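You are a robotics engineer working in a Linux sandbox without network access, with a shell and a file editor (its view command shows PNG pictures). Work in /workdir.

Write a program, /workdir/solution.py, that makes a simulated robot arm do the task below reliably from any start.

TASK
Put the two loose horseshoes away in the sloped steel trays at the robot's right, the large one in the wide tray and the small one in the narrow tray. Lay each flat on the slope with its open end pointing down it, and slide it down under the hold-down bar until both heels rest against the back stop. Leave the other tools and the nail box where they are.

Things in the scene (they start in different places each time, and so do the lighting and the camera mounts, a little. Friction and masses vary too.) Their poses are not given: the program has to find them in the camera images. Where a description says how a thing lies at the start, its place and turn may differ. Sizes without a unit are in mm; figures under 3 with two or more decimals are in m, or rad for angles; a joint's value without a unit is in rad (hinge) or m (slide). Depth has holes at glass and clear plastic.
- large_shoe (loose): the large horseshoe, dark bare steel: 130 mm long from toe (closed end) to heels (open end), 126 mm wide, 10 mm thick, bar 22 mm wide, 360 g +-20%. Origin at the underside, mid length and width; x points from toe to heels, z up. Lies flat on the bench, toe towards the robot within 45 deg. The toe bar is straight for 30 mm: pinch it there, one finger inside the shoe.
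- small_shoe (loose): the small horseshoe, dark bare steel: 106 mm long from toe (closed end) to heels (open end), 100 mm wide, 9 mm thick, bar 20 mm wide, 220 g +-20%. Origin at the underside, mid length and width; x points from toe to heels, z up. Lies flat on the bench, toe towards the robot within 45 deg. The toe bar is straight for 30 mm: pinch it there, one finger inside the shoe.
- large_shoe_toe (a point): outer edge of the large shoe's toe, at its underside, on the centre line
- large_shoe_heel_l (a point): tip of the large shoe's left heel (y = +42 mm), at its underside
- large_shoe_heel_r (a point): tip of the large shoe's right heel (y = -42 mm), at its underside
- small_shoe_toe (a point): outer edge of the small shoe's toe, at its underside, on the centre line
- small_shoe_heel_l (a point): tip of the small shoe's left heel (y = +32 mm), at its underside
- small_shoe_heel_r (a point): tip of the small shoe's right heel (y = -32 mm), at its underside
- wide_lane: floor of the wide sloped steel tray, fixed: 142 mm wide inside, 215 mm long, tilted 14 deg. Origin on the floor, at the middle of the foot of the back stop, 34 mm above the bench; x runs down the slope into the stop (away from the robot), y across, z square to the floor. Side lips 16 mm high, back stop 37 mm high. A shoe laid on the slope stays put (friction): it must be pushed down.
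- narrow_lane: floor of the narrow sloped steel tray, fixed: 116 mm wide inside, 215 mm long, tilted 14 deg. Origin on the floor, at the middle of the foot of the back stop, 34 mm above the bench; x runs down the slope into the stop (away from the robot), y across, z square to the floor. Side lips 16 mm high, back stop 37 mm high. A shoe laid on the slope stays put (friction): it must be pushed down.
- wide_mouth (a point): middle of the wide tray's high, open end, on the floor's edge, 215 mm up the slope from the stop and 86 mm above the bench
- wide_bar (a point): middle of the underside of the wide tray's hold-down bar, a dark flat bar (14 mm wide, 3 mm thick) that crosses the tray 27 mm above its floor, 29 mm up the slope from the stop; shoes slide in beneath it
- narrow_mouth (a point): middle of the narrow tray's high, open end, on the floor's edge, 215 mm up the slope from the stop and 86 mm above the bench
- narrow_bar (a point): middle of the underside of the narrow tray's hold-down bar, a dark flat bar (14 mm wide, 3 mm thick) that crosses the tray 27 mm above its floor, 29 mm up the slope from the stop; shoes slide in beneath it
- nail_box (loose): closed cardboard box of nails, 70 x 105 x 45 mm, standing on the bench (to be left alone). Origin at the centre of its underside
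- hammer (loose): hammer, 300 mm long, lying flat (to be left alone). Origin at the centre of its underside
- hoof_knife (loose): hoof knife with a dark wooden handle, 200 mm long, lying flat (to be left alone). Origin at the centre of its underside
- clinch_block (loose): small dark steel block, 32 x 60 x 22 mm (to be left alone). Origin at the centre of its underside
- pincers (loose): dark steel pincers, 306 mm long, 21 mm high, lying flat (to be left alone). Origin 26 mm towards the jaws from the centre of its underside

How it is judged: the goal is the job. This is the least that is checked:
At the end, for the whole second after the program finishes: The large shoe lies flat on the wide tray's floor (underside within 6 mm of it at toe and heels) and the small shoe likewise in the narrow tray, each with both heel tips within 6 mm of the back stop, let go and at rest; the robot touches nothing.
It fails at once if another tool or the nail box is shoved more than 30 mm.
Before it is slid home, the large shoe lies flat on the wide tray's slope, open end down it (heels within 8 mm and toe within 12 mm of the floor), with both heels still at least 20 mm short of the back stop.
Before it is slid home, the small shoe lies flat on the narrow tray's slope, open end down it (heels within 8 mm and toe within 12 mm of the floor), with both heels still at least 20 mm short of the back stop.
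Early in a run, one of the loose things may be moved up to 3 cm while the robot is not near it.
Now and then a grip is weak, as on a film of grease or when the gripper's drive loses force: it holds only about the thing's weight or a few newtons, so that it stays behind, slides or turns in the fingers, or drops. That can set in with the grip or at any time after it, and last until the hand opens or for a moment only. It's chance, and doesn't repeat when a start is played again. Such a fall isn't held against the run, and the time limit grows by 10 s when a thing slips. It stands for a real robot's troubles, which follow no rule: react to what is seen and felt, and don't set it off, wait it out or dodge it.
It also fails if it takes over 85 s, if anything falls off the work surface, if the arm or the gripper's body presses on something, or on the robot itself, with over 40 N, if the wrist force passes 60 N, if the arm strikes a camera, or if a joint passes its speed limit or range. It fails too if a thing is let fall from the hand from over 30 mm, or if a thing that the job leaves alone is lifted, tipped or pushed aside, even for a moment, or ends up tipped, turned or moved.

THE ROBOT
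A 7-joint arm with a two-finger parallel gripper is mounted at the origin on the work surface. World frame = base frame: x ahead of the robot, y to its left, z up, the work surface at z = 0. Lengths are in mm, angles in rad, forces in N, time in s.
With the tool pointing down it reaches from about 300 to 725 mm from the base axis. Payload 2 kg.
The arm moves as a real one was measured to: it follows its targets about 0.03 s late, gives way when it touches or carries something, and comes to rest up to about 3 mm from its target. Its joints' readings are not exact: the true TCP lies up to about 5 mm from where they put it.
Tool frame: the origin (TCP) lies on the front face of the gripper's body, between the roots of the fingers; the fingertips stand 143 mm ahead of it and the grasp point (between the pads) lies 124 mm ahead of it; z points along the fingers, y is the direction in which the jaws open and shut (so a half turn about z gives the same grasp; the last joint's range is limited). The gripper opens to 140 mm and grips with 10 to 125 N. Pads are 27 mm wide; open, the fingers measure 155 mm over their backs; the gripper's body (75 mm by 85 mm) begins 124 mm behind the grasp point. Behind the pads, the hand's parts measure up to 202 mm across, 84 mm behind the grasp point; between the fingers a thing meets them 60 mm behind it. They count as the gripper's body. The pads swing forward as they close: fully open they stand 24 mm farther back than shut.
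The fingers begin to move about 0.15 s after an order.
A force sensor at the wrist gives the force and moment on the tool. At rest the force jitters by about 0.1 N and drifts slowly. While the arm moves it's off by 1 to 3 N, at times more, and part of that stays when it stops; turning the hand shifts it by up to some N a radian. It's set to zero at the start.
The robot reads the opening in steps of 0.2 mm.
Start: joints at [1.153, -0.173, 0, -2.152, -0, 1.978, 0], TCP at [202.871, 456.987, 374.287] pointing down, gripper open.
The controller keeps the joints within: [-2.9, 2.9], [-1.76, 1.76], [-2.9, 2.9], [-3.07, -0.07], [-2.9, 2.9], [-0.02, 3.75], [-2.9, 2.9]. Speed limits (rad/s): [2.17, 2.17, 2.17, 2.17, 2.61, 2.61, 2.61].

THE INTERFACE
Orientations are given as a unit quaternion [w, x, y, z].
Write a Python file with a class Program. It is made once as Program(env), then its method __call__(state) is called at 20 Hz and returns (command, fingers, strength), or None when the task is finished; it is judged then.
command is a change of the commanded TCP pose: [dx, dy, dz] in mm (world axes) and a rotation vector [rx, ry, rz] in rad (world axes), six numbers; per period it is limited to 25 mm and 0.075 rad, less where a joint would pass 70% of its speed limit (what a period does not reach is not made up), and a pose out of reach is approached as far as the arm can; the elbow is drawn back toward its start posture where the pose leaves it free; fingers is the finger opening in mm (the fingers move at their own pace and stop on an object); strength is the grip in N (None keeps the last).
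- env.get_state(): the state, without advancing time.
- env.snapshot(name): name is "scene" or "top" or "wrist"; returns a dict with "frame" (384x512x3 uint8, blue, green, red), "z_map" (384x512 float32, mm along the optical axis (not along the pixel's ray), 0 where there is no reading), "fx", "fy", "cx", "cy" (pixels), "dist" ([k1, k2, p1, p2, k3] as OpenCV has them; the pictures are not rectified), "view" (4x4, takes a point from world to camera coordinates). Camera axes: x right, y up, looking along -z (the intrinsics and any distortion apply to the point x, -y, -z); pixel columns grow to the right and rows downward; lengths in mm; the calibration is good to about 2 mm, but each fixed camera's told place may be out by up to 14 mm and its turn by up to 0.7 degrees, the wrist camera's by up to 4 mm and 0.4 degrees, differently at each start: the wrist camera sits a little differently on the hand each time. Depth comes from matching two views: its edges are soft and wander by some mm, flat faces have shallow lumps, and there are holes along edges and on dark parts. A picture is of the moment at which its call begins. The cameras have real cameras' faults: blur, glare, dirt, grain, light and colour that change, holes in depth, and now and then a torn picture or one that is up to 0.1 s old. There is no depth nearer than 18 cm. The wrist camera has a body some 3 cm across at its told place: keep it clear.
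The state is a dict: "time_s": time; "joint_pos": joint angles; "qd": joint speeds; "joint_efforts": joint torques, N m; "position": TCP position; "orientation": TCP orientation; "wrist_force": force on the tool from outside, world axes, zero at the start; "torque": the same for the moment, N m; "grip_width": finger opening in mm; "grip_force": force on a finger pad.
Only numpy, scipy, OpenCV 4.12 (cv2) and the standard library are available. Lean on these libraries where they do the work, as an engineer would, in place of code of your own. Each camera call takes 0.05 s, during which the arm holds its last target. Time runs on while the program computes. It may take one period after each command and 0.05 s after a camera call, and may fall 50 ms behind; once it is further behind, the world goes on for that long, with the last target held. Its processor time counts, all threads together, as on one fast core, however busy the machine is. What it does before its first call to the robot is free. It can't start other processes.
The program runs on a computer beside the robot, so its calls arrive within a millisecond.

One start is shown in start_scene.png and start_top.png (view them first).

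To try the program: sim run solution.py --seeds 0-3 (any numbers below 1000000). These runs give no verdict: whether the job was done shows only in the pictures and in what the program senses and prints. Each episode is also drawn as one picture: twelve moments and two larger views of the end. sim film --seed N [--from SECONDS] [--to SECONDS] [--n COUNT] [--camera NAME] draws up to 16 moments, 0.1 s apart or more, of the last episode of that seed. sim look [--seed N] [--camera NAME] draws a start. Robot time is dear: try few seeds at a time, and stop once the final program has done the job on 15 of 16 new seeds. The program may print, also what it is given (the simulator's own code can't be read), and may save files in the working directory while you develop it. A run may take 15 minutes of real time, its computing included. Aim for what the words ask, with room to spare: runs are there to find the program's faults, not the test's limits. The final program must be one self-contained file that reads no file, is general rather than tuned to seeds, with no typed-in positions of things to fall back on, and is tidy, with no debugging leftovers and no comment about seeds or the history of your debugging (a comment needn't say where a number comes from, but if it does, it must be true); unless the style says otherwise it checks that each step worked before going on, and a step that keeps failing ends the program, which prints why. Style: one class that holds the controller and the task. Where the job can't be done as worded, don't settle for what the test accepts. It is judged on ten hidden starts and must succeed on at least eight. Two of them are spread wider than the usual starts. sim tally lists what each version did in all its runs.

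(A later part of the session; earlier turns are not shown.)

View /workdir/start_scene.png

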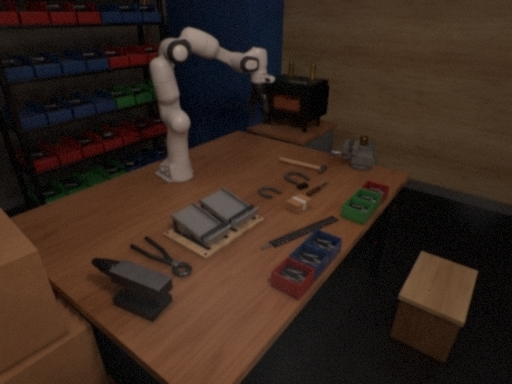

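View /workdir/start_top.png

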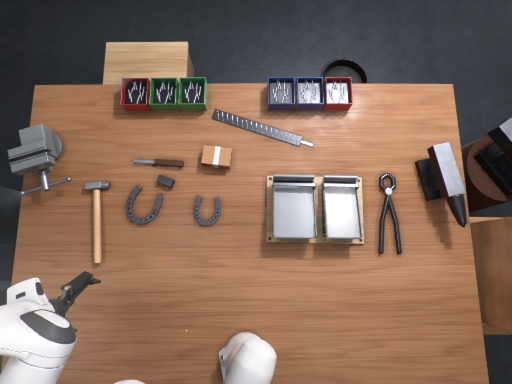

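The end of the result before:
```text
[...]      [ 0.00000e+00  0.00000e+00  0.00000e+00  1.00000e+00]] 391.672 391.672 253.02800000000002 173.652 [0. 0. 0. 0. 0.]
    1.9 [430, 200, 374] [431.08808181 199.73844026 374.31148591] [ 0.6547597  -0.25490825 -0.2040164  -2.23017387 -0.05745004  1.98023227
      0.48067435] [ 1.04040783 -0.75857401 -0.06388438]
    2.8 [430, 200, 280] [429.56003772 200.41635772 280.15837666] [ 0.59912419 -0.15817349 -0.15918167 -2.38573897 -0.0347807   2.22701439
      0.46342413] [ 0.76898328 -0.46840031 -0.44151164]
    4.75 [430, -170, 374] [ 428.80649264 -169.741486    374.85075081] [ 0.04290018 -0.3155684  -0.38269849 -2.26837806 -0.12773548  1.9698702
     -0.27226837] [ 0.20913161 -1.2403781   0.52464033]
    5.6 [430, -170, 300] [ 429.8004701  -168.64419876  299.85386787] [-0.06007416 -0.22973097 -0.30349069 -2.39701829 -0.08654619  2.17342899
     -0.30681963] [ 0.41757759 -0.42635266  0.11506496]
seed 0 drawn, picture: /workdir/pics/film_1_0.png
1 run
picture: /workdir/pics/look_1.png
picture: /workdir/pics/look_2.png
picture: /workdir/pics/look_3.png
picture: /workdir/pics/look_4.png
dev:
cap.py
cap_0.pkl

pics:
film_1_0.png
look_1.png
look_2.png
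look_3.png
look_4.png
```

```bash
cd /workdir; cat > dev/show.py <<'E'
import pickle,cv2,numpy as np,sys
d=pickle.load(open(sys.argv[1],'rb'))
def cloud(s):
    v,u=np.mgrid[:384,:512]
    K=np.array([[s['fx'],0,s['cx']],[0,s['fy'],s['cy']],[0,0,1]])
    n=cv2.undistortPoints(np.stack([u,v],-1).reshape(-1,1,2).astype(np.float32),K,np.array(s['dist'])).reshape(384,512,2)
    z=s['z_map'];P=np.stack([n[...,0]*z,-n[...,1]*z,-z],-1);T=np.linalg.inv(s['view'])
    return P@T[:3,:3].T+T[:3,3]
rows=[]
for k in sys.argv[2:]:
    s=d[k][0];P=cloud(s)
    h=cv2.applyColorMap(np.clip((P[...,2]+15)*255/115,0,255).astype(np.uint8),cv2.COLORMAP_TURBO);h[s['z_map']==0]=0
    rows.append(cv2.resize(np.hstack([s['frame'],h]),None,fx=1.7,fy=1.7,interpolation=cv2.INTER_CUBIC))
cv2.imwrite('dev/o.png',np.vstack(rows))
E
python3 dev/show.py dev/cap_0.pkl top w1 ; cp dev/o.png dev/o1.png;  python3 dev/show.py dev/cap_0.pkl w3 w4; cp dev/o.png dev/o2.png; python3 dev/show.py dev/cap_0.pkl wrist w2
python3 -c "
import cv2,numpy as np
a=[cv2.imread(f'pics/look_{i}.png') for i in (1,2,3,4)];print(a[0].shape)
cv2.imwrite('dev/l.png',np.vstack([np.hstack(a[:2]),np.hstack(a[2:])]))"
```

View /workdir/dev/o1.png

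View /workdir/dev/o2.png

View /workdir/dev/o.png

View /workdir/dev/l.png

View /workdir/pics/film_1_0.png

```text
(384, 512, 3)
```

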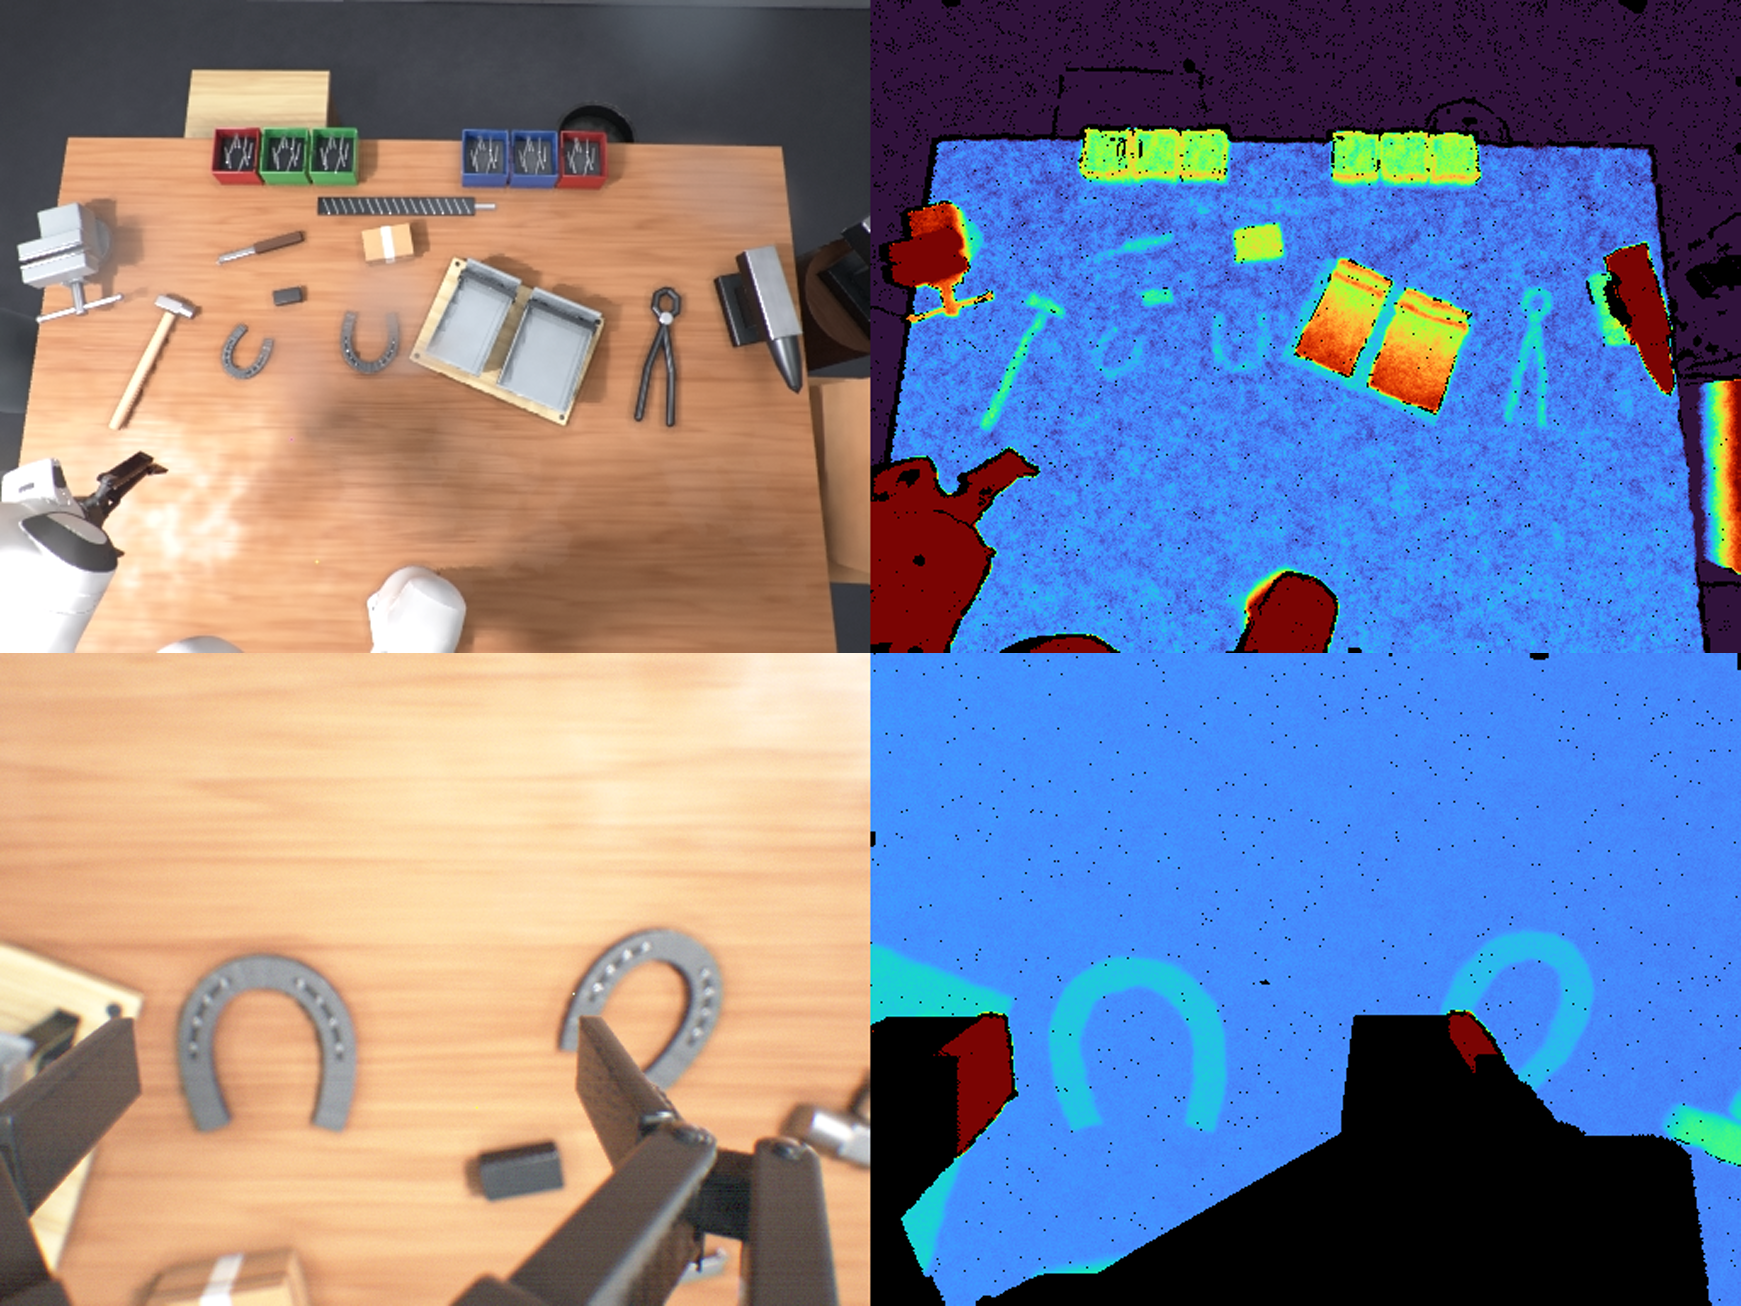

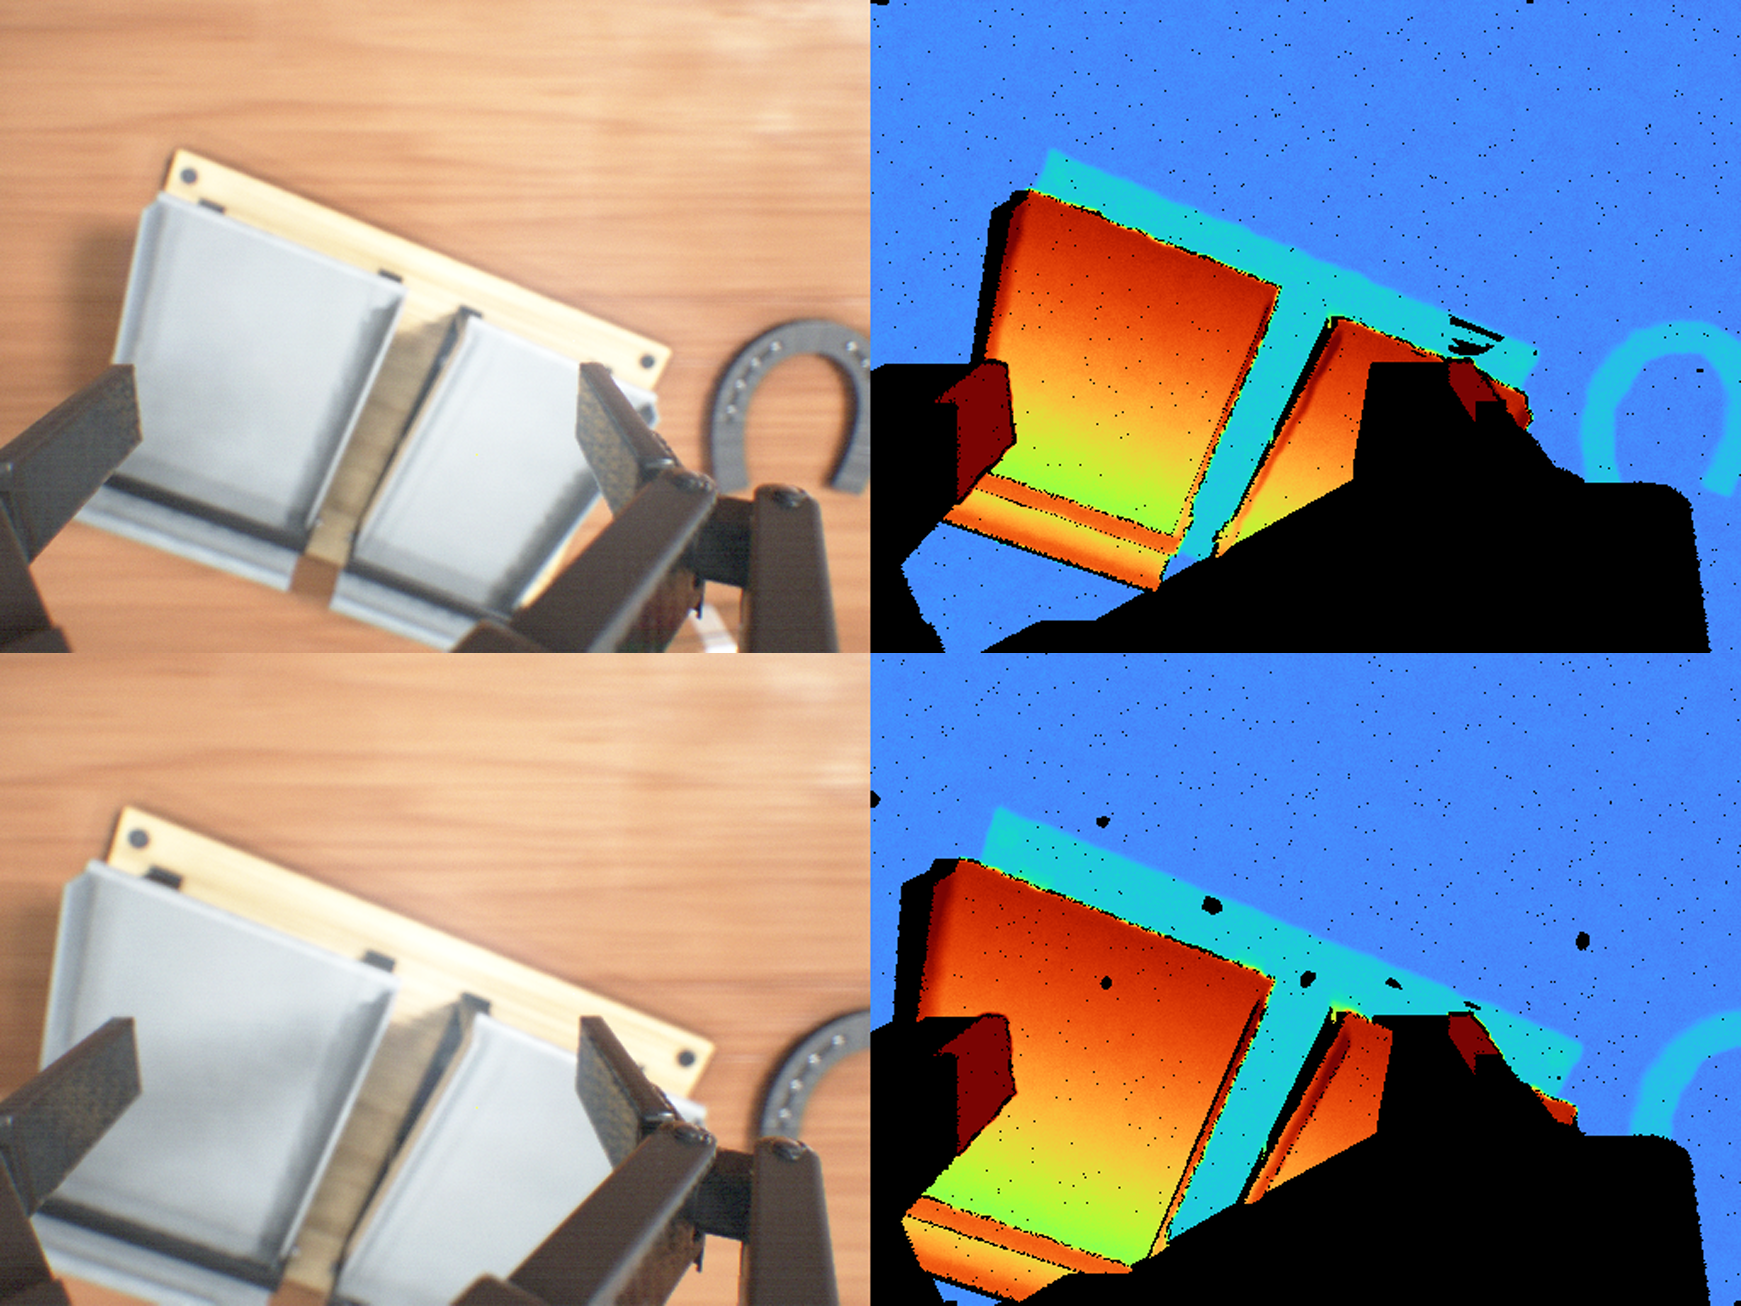

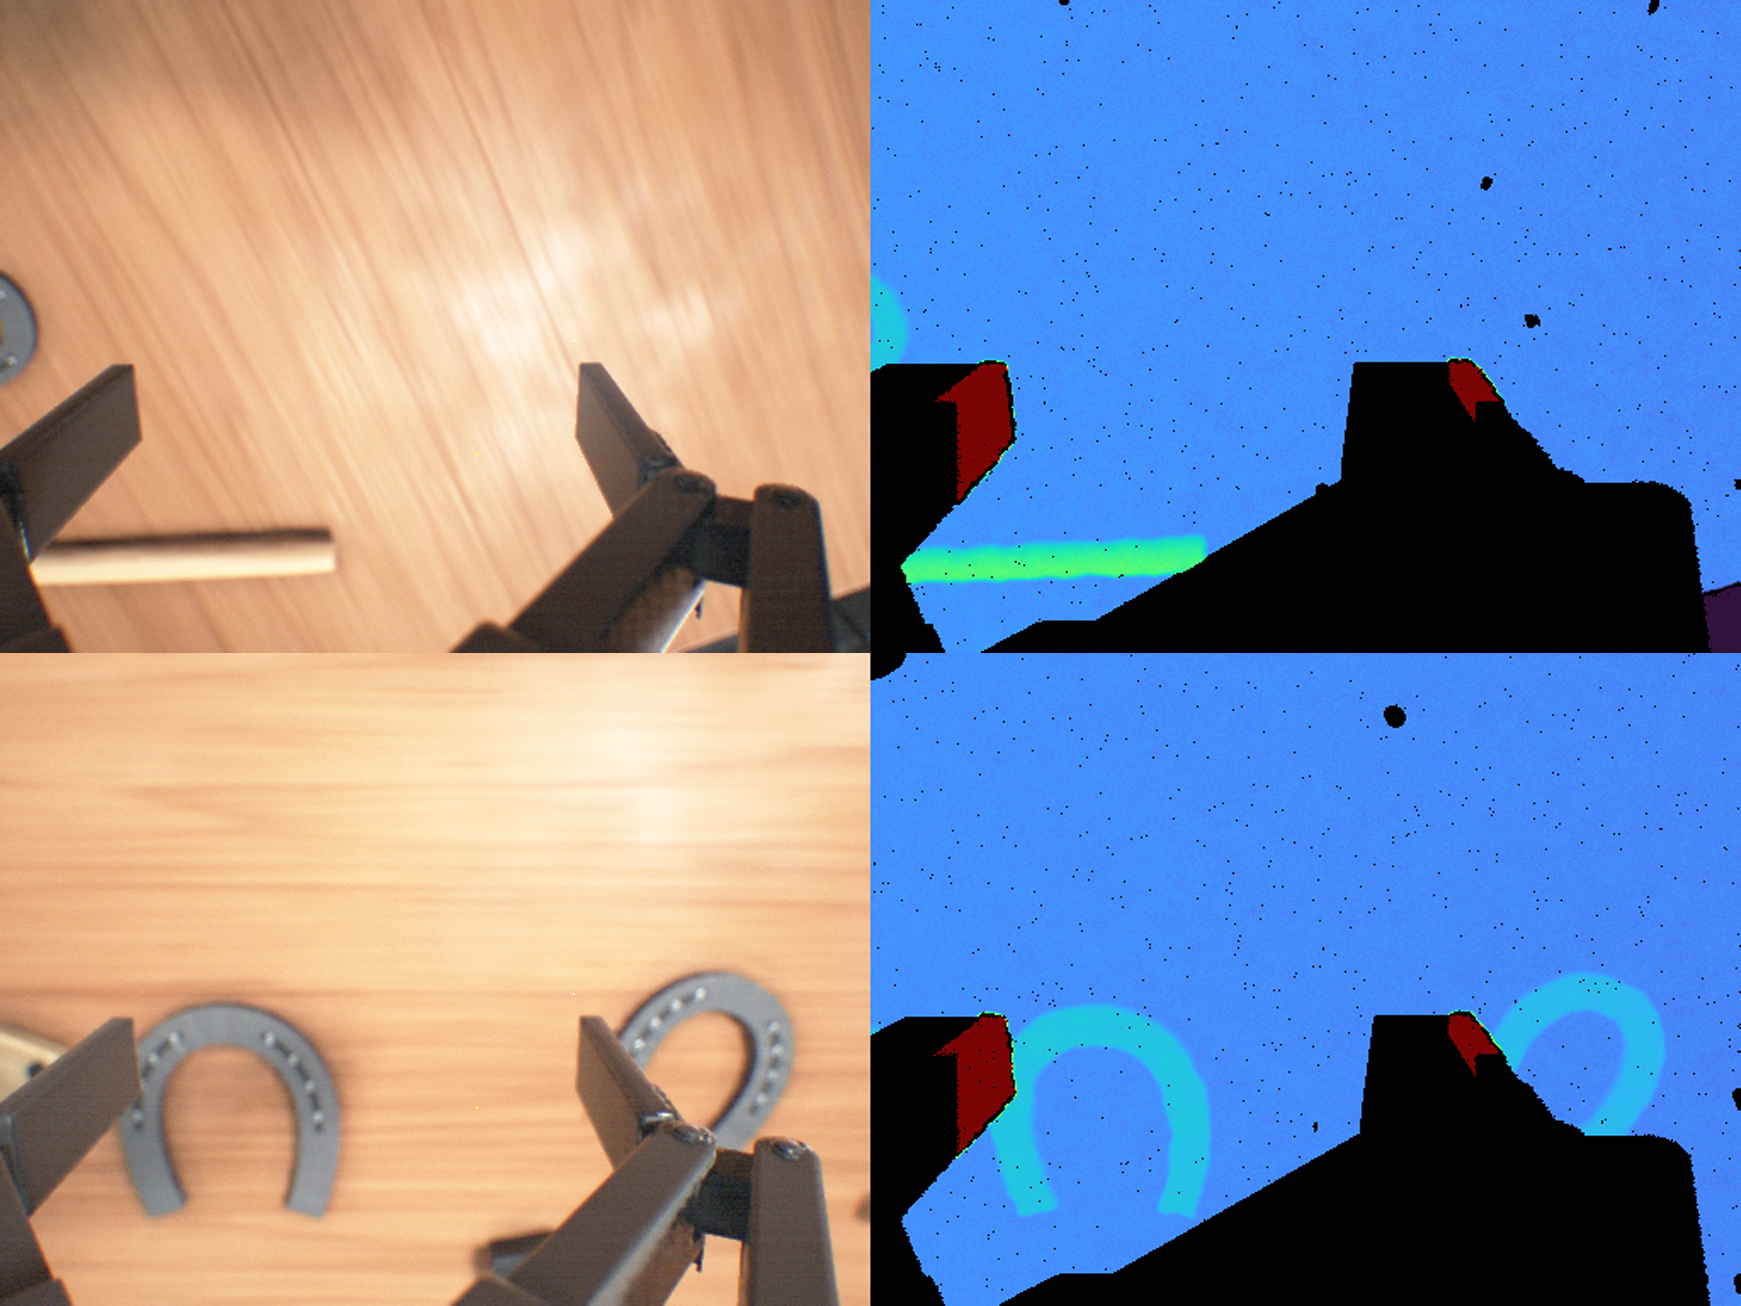

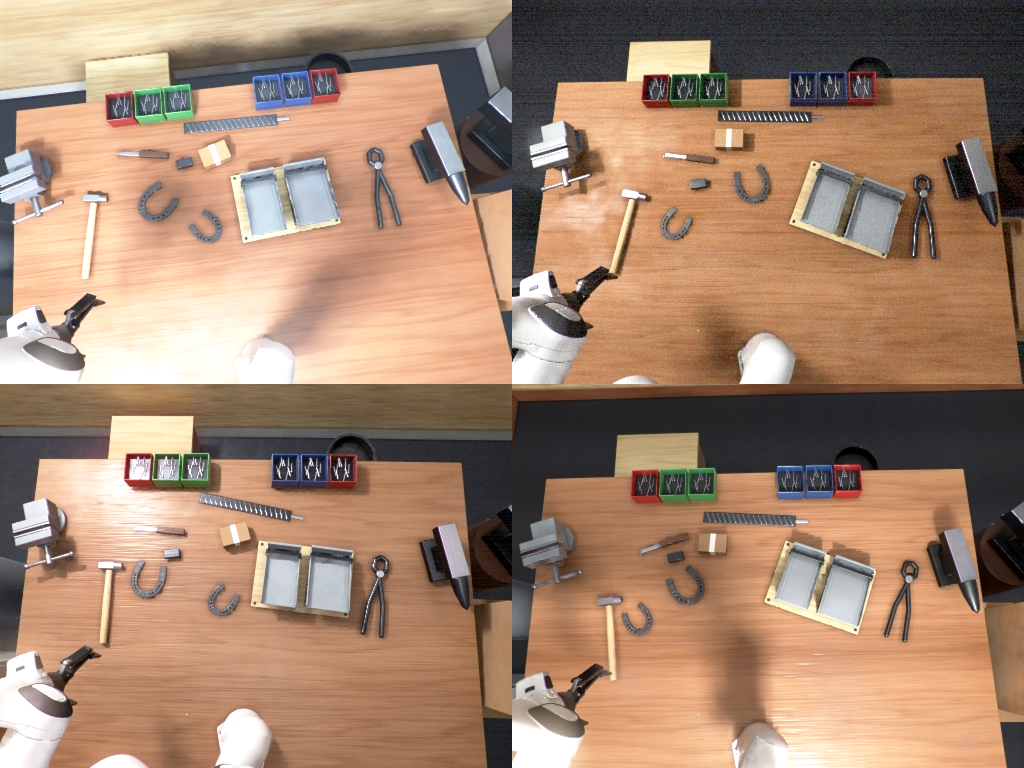

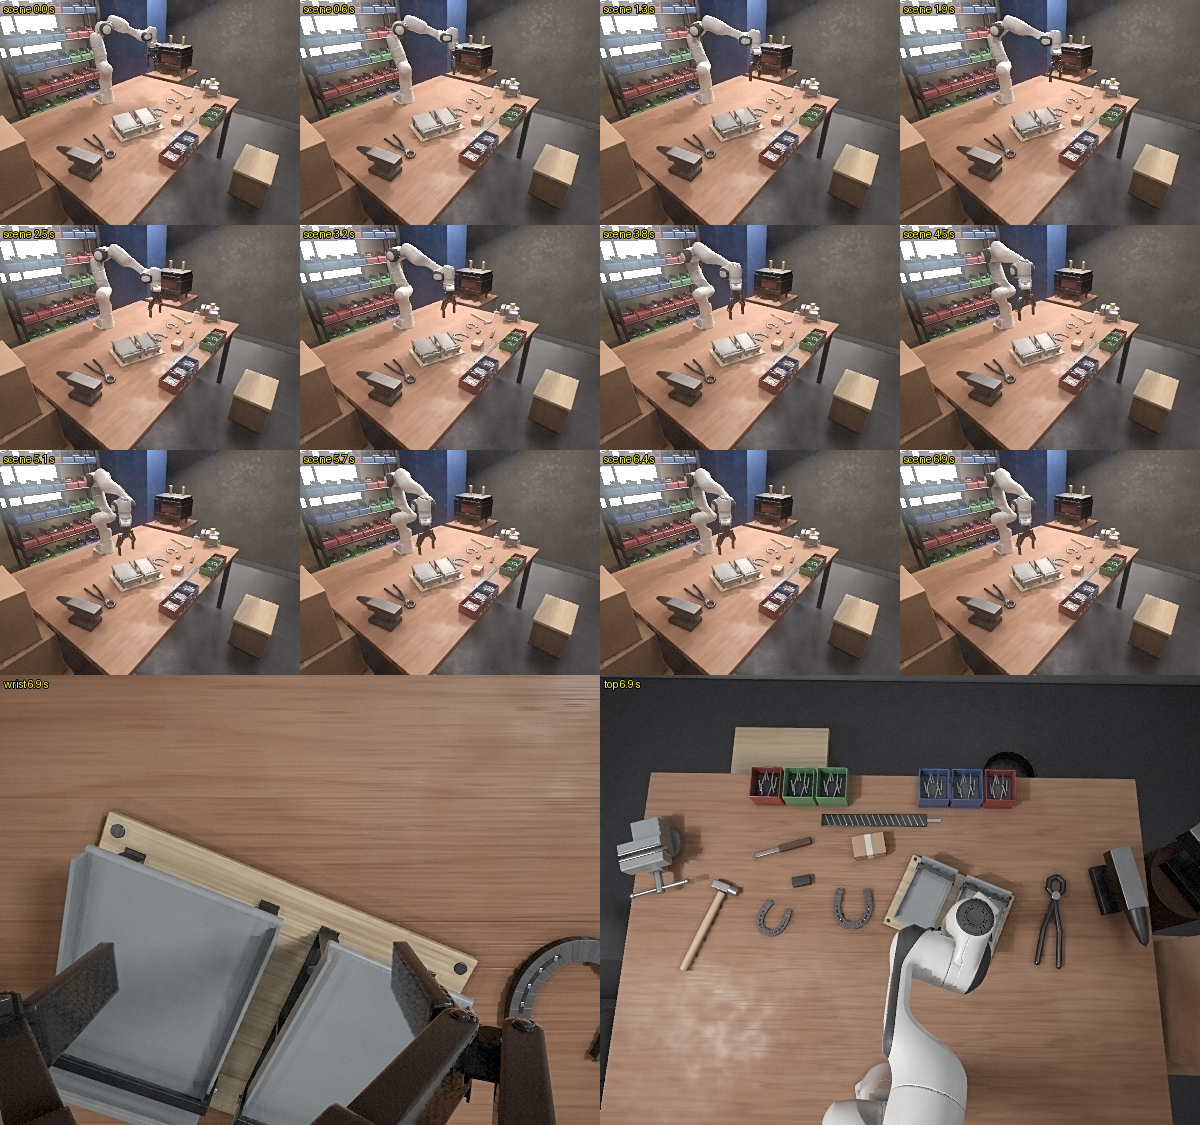

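```bash
cd /workdir; cat > dev/geo.py <<'E'
import pickle,cv2,numpy as np,sys
import matplotlib; matplotlib.use('Agg'); import matplotlib.pyplot as plt
from scipy.spatial.transform import Rotation as R
d=pickle.load(open('dev/cap_0.pkl','rb'))
def cloud(s):
    v,u=np.mgrid[:384,:512]
    z=s['z_map'];P=np.stack([(u-s['cx'])/s['fx']*z,-(v-s['cy'])/s['fy']*z,-z],-1);T=np.linalg.inv(s['view'])
    return (P@T[:3,:3].T+T[:3,3])[z>0], s['frame'][z>0][:,::-1]/255
f,a=plt.subplots(2,3,figsize=(19,12));a=a.ravel()
for k in ['wrist','w1','w2','w3','w4']:
    P,C=cloud(d[k][0]); m=abs(P[:,2])<5
    A=np.c_[P[m,:2]-d[k][1]['position'][:2],np.ones(m.sum())];c=np.linalg.lstsq(A,P[m,2],rcond=None)[0];print(k,c,np.std(A@c-P[m,2]))
P,C=cloud(d['w2'][0]); m=(P[:,2]>-5)&(P[:,2]<15)&(abs(P[:,0]-500)<100)&(abs(P[:,1]-130)<90)
a[0].scatter(P[m,0],P[m,1],c=P[m,2],s=6,cmap='turbo');
P,C=cloud(d['w3'][0]); m=(P[:,2]>20)&(P[:,2]<120)
Q=P[m];fl=Q[(Q[:,2]>45)&(Q[:,2]<80)]
for i in range(10):
    A=np.c_[fl[:,:2],np.ones(len(fl))];c=np.linalg.lstsq(A,fl[:,2],rcond=None)[0];r=A@c-fl[:,2];fl=fl[abs(r)<2*r.std()]
print(c,np.degrees(np.arctan(np.hypot(*c[:2]))),np.degrees(np.arctan2(-c[1],-c[0])))
n=np.r_[-c[:2],1];n/=np.linalg.norm(n);x=np.r_[-c[:2],0];x-=n*(x@n);x/=np.linalg.norm(x);B=np.c_[x,np.cross(n,x),n]
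o=fl.mean(0);o=o+x*(34-o[2])/x[2]
L=(Q-o)@B
a[1].scatter(L[:,0],L[:,1],c=L[:,2],s=5,cmap='turbo',vmin=-5,vmax=38)
m=abs(L[:,0]+120)<30;a[2].plot(L[m,1],L[m,2],'.',ms=2)
m=abs(L[:,1]+20)<25;a[3].plot(L[m,0],L[m,2],'.',ms=2)
s,st=d['w1'];P,C=cloud(s);q=st['orientation'];Rt=R.from_quat([*q[1:],q[0]]).as_matrix();T=(P-st['position'])@Rt;m=T[:,2]<160
a[4].scatter(T[m,1],T[m,0],c=T[m,2],s=5,cmap='turbo');a[5].scatter(T[m,1],T[m,2],c=T[m,0],s=5,cmap='turbo')
for b in a:b.set_aspect('equal');b.grid()
plt.tight_layout();plt.savefig('dev/o.png',dpi=90)
E
python3 dev/geo.py
```

View /workdir/dev/o.png

```text
Traceback (most recent call last):
  File "/workdir/dev/geo.py", line 2, in <module>
    import matplotlib; matplotlib.use('Agg'); import matplotlib.pyplot as plt
    ^^^^^^^^^^^^^^^^^
ModuleNotFoundError: No module named 'matplotlib'
```

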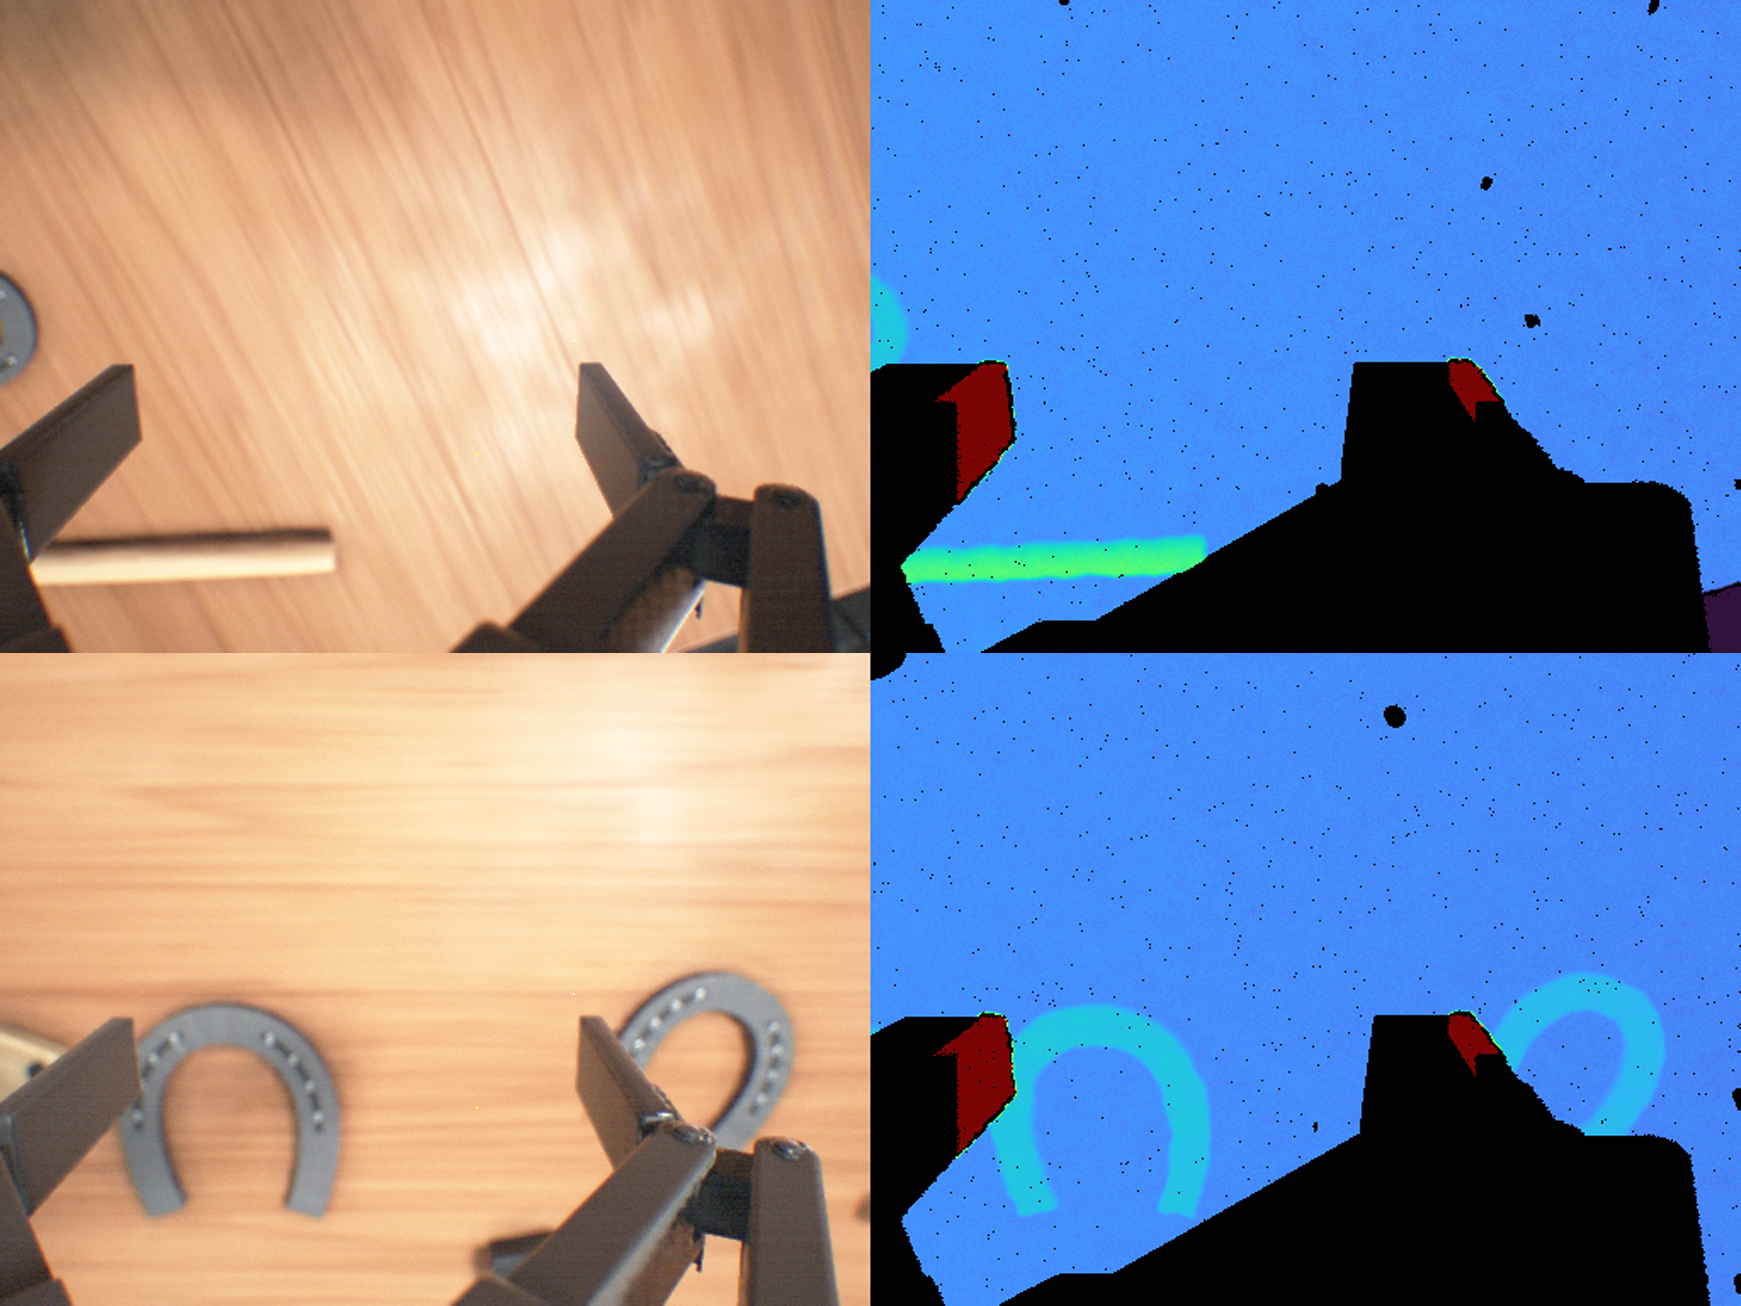

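```bash
cd /workdir; cat > dev/plot.py <<'E'
import cv2,numpy as np
def sc(x,y,c=None,lo=None,hi=None,W=620,H=560,step=20,r=1):
    im=np.full((H,W,3),255,np.uint8);k=min((W-40)/np.ptp(x),(H-40)/np.ptp(y));x0,y0=x.min(),y.min()
    f=lambda a,b:(int(30+(a-x0)*k),int(H-20-(b-y0)*k))
    if c is None: col=np.zeros((len(x),3),int)
    else:
        lo=c.min() if lo is None else lo;hi=c.max() if hi is None else hi
        col=cv2.applyColorMap(np.clip((c-lo)/(hi-lo)*255,0,255).astype(np.uint8)[:,None],cv2.COLORMAP_TURBO)[:,0]
    for a,b,cc in zip(x,y,col): cv2.circle(im,f(a,b),r,tuple(map(int,cc)),-1)
    for g in np.arange(np.ceil(x0/step)*step,x.max(),step):
        u=f(g,0)[0];cv2.line(im,(u,0),(u,H),(170,170,170));cv2.putText(im,str(int(g)),(u-12,H-5),0,.33,(0,0,0))
    for g in np.arange(np.ceil(y0/step)*step,y.max(),step):
        v=f(0,g)[1];cv2.line(im,(0,v),(W,v),(170,170,170));cv2.putText(im,str(int(g)),(0,v),0,.33,(0,0,0))
    return im
E
cat > dev/geo.py <<'E'
import pickle,cv2,numpy as np,sys
from plot import sc
from scipy.spatial.transform import Rotation as R
d=pickle.load(open('dev/cap_0.pkl','rb'))
def cloud(s):
    v,u=np.mgrid[:384,:512]
    z=s['z_map'];P=np.stack([(u-s['cx'])/s['fx']*z,-(v-s['cy'])/s['fy']*z,-z],-1);T=np.linalg.inv(s['view'])
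    return (P@T[:3,:3].T+T[:3,3])[z>0], s['frame'][z>0][:,::-1]/255
a=[]
for k in ['wrist','w1','w2','w3','w4']:
    P,C=cloud(d[k][0]); m=abs(P[:,2])<5
    A=np.c_[P[m,:2]-d[k][1]['position'][:2],np.ones(m.sum())];c=np.linalg.lstsq(A,P[m,2],rcond=None)[0];print(k,c,np.std(A@c-P[m,2]))
P,C=cloud(d['w2'][0]); m=(P[:,2]>-5)&(P[:,2]<15)&(abs(P[:,0]-500)<100)&(abs(P[:,1]-110)<90)
a+=[sc(P[m,0],P[m,1],P[m,2],r=2,step=10)]
P,C=cloud(d['w3'][0]); m=(P[:,2]>20)&(P[:,2]<120)
Q=P[m];fl=Q[(Q[:,2]>45)&(Q[:,2]<80)]
for i in range(10):
    A=np.c_[fl[:,:2],np.ones(len(fl))];c=np.linalg.lstsq(A,fl[:,2],rcond=None)[0];r=A@c-fl[:,2];fl=fl[abs(r)<2.5*r.std()]
print(c,np.degrees(np.arctan(np.hypot(*c[:2]))),np.degrees(np.arctan2(-c[1],-c[0])))
n=np.r_[-c[:2],1];n/=np.linalg.norm(n);x=np.r_[-c[:2],0];x-=n*(x@n);x/=np.linalg.norm(x);B=np.c_[x,np.cross(n,x),n]
o=fl.mean(0);o=o+x*(34-o[2])/x[2];print(o)
L=(Q-o)@B
a+=[sc(L[:,0],L[:,1],L[:,2],-5,38)]
m=abs(L[:,0]+170)<20;a+=[sc(L[m,1],L[m,2],r=0)]
m=abs(L[:,1]+20)<25;a+=[sc(L[m,0],L[m,2],r=0,step=10)]
s,st=d['w1'];P,C=cloud(s);q=st['orientation'];Rt=R.from_quat([*q[1:],q[0]]).as_matrix();T=(P-st['position'])@Rt;m=T[:,2]<160
print(np.linalg.inv(s['view'])[:3,:3].T@Rt,(np.linalg.inv(s['view'])[:3,3]-st['position'])@Rt)
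a+=[sc(T[m,1],T[m,0],T[m,2],step=10),sc(T[m,1],T[m,2],T[m,0],step=10)]
cv2.imwrite('dev/o.png',np.vstack([np.hstack(a[:3]),np.hstack(a[3:])]))
E
python3 dev/geo.py
```

View /workdir/dev/o.png

```text
wrist [ 1.05620753e-03 -3.58759222e-04  4.52745172e+00] 0.5342784542777941
w1 [-4.09625717e-04 -1.20647109e-03  4.43785339e+00] 0.5500228741990912
w2 [-1.78264094e-04 -1.48981296e-03  4.47009156e+00] 0.49659801812885496
w3 [ 3.14516342e-04 -5.23442078e-04  4.32124040e+00] 0.5543656022887236
w4 [ 5.53549346e-04 -8.34195435e-04  4.39973836e+00] 0.5233008027567959
[-8.05473310e-02  2.23808504e-02  1.14662979e+02] 4.778751902992373 -15.528463981708944
[ 903.15419083 -353.70948401   34.        ]
Traceback (most recent call last):
  File "/workdir/dev/geo.py", line 24, in <module>
    m=abs(L[:,0]+170)<20;a+=[sc(L[m,1],L[m,2],r=0)]
                             ~~^^^^^^^^^^^^^^^^^^^
  File "/workdir/dev/plot.py", line 3, in sc
    im=np.full((H,W,3),255,np.uint8);k=min((W-40)/np.ptp(x),(H-40)/np.ptp(y));x0,y0=x.min(),y.min()
                                                  ~~~~~~^^^
ValueError: zero-size array to reduction operation maximum which has no identity
```

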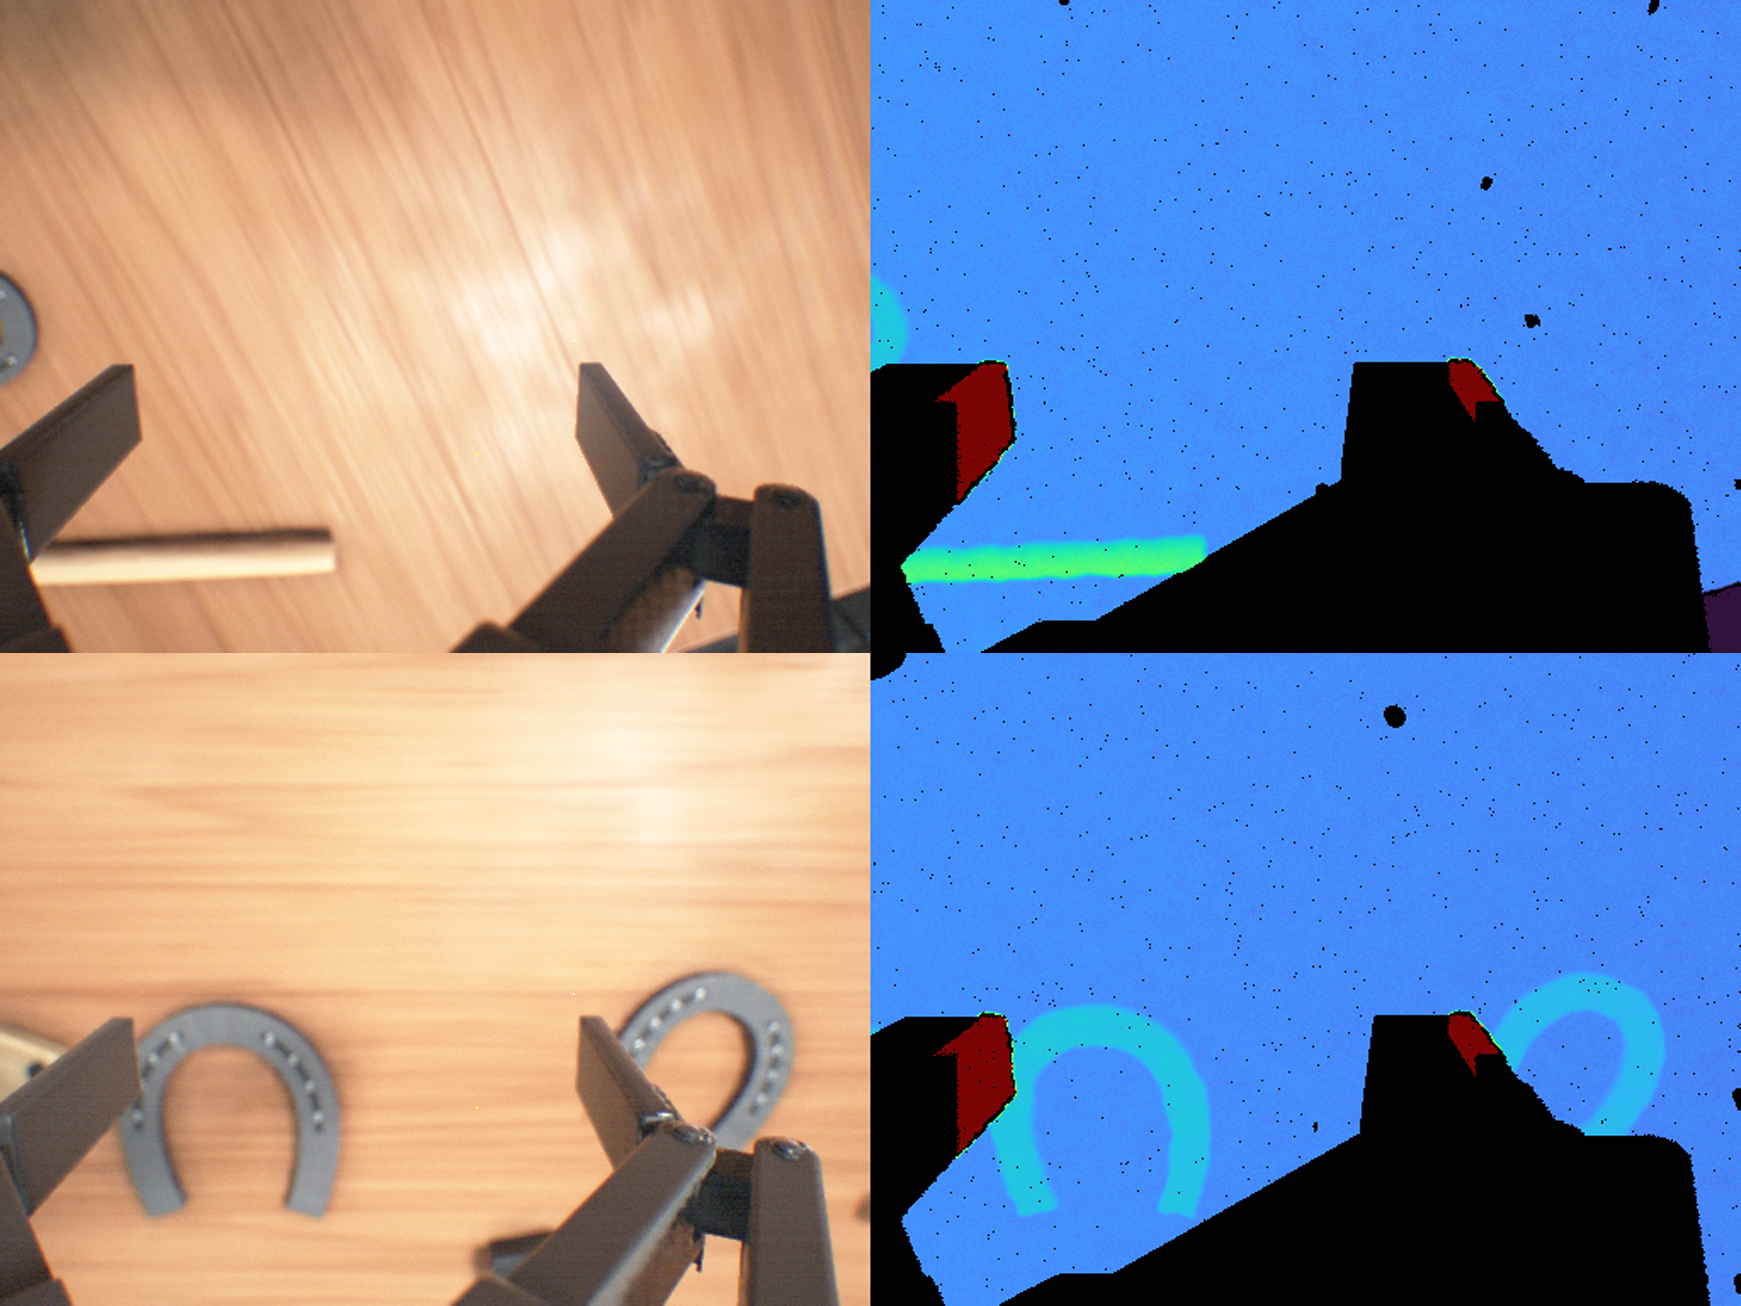

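```bash
cd /workdir; sed -i 's/fl=Q\[(Q\[:,2\]>45)&(Q\[:,2\]<80)\]/fl=Q[(Q[:,2]>45)\&(Q[:,0]<490)]/; s/m=abs(P\[:,2\])<5/m=abs(P[:,2]-4)<4/; s/o+x\*(34-o/o+x*(38.4-o/; s/(P\[:,2\]<15)/(P[:,2]<18)/;s/(P\[:,2\]>20)/(P[:,2]>25)/' dev/geo.py; python3 dev/geo.py
```

View /workdir/dev/o.png

```text
wrist [ 3.61417941e-03 -1.05293209e-03  5.89732067e+00] 0.8616842291529415
w1 [-8.53532557e-04 -3.40041765e-03  5.56568451e+00] 0.897106161103181
w2 [-2.67843296e-04 -4.01304176e-03  5.37439155e+00] 0.7905513538853972
w3 [ 8.36643188e-04 -1.41367598e-03  5.16603873e+00] 0.9204008136829449
w4 [ 1.18452377e-03 -2.17329439e-03  5.16069584e+00] 0.8310351287394683
[-2.26559884e-01  9.29670175e-02  2.05104398e+02] 13.76048015510823 -22.31039842943235
[ 610.33918684 -305.76460385   38.4       ]
[[ 1.93036954e-03 -9.99997937e-01 -6.32742203e-04]
 [-9.68470938e-01 -2.02713865e-03  2.49118312e-01]
 [-2.49119081e-01  1.31902032e-04 -9.68472852e-01]] [-83.50463763 -24.02397856 -81.32572303]
```

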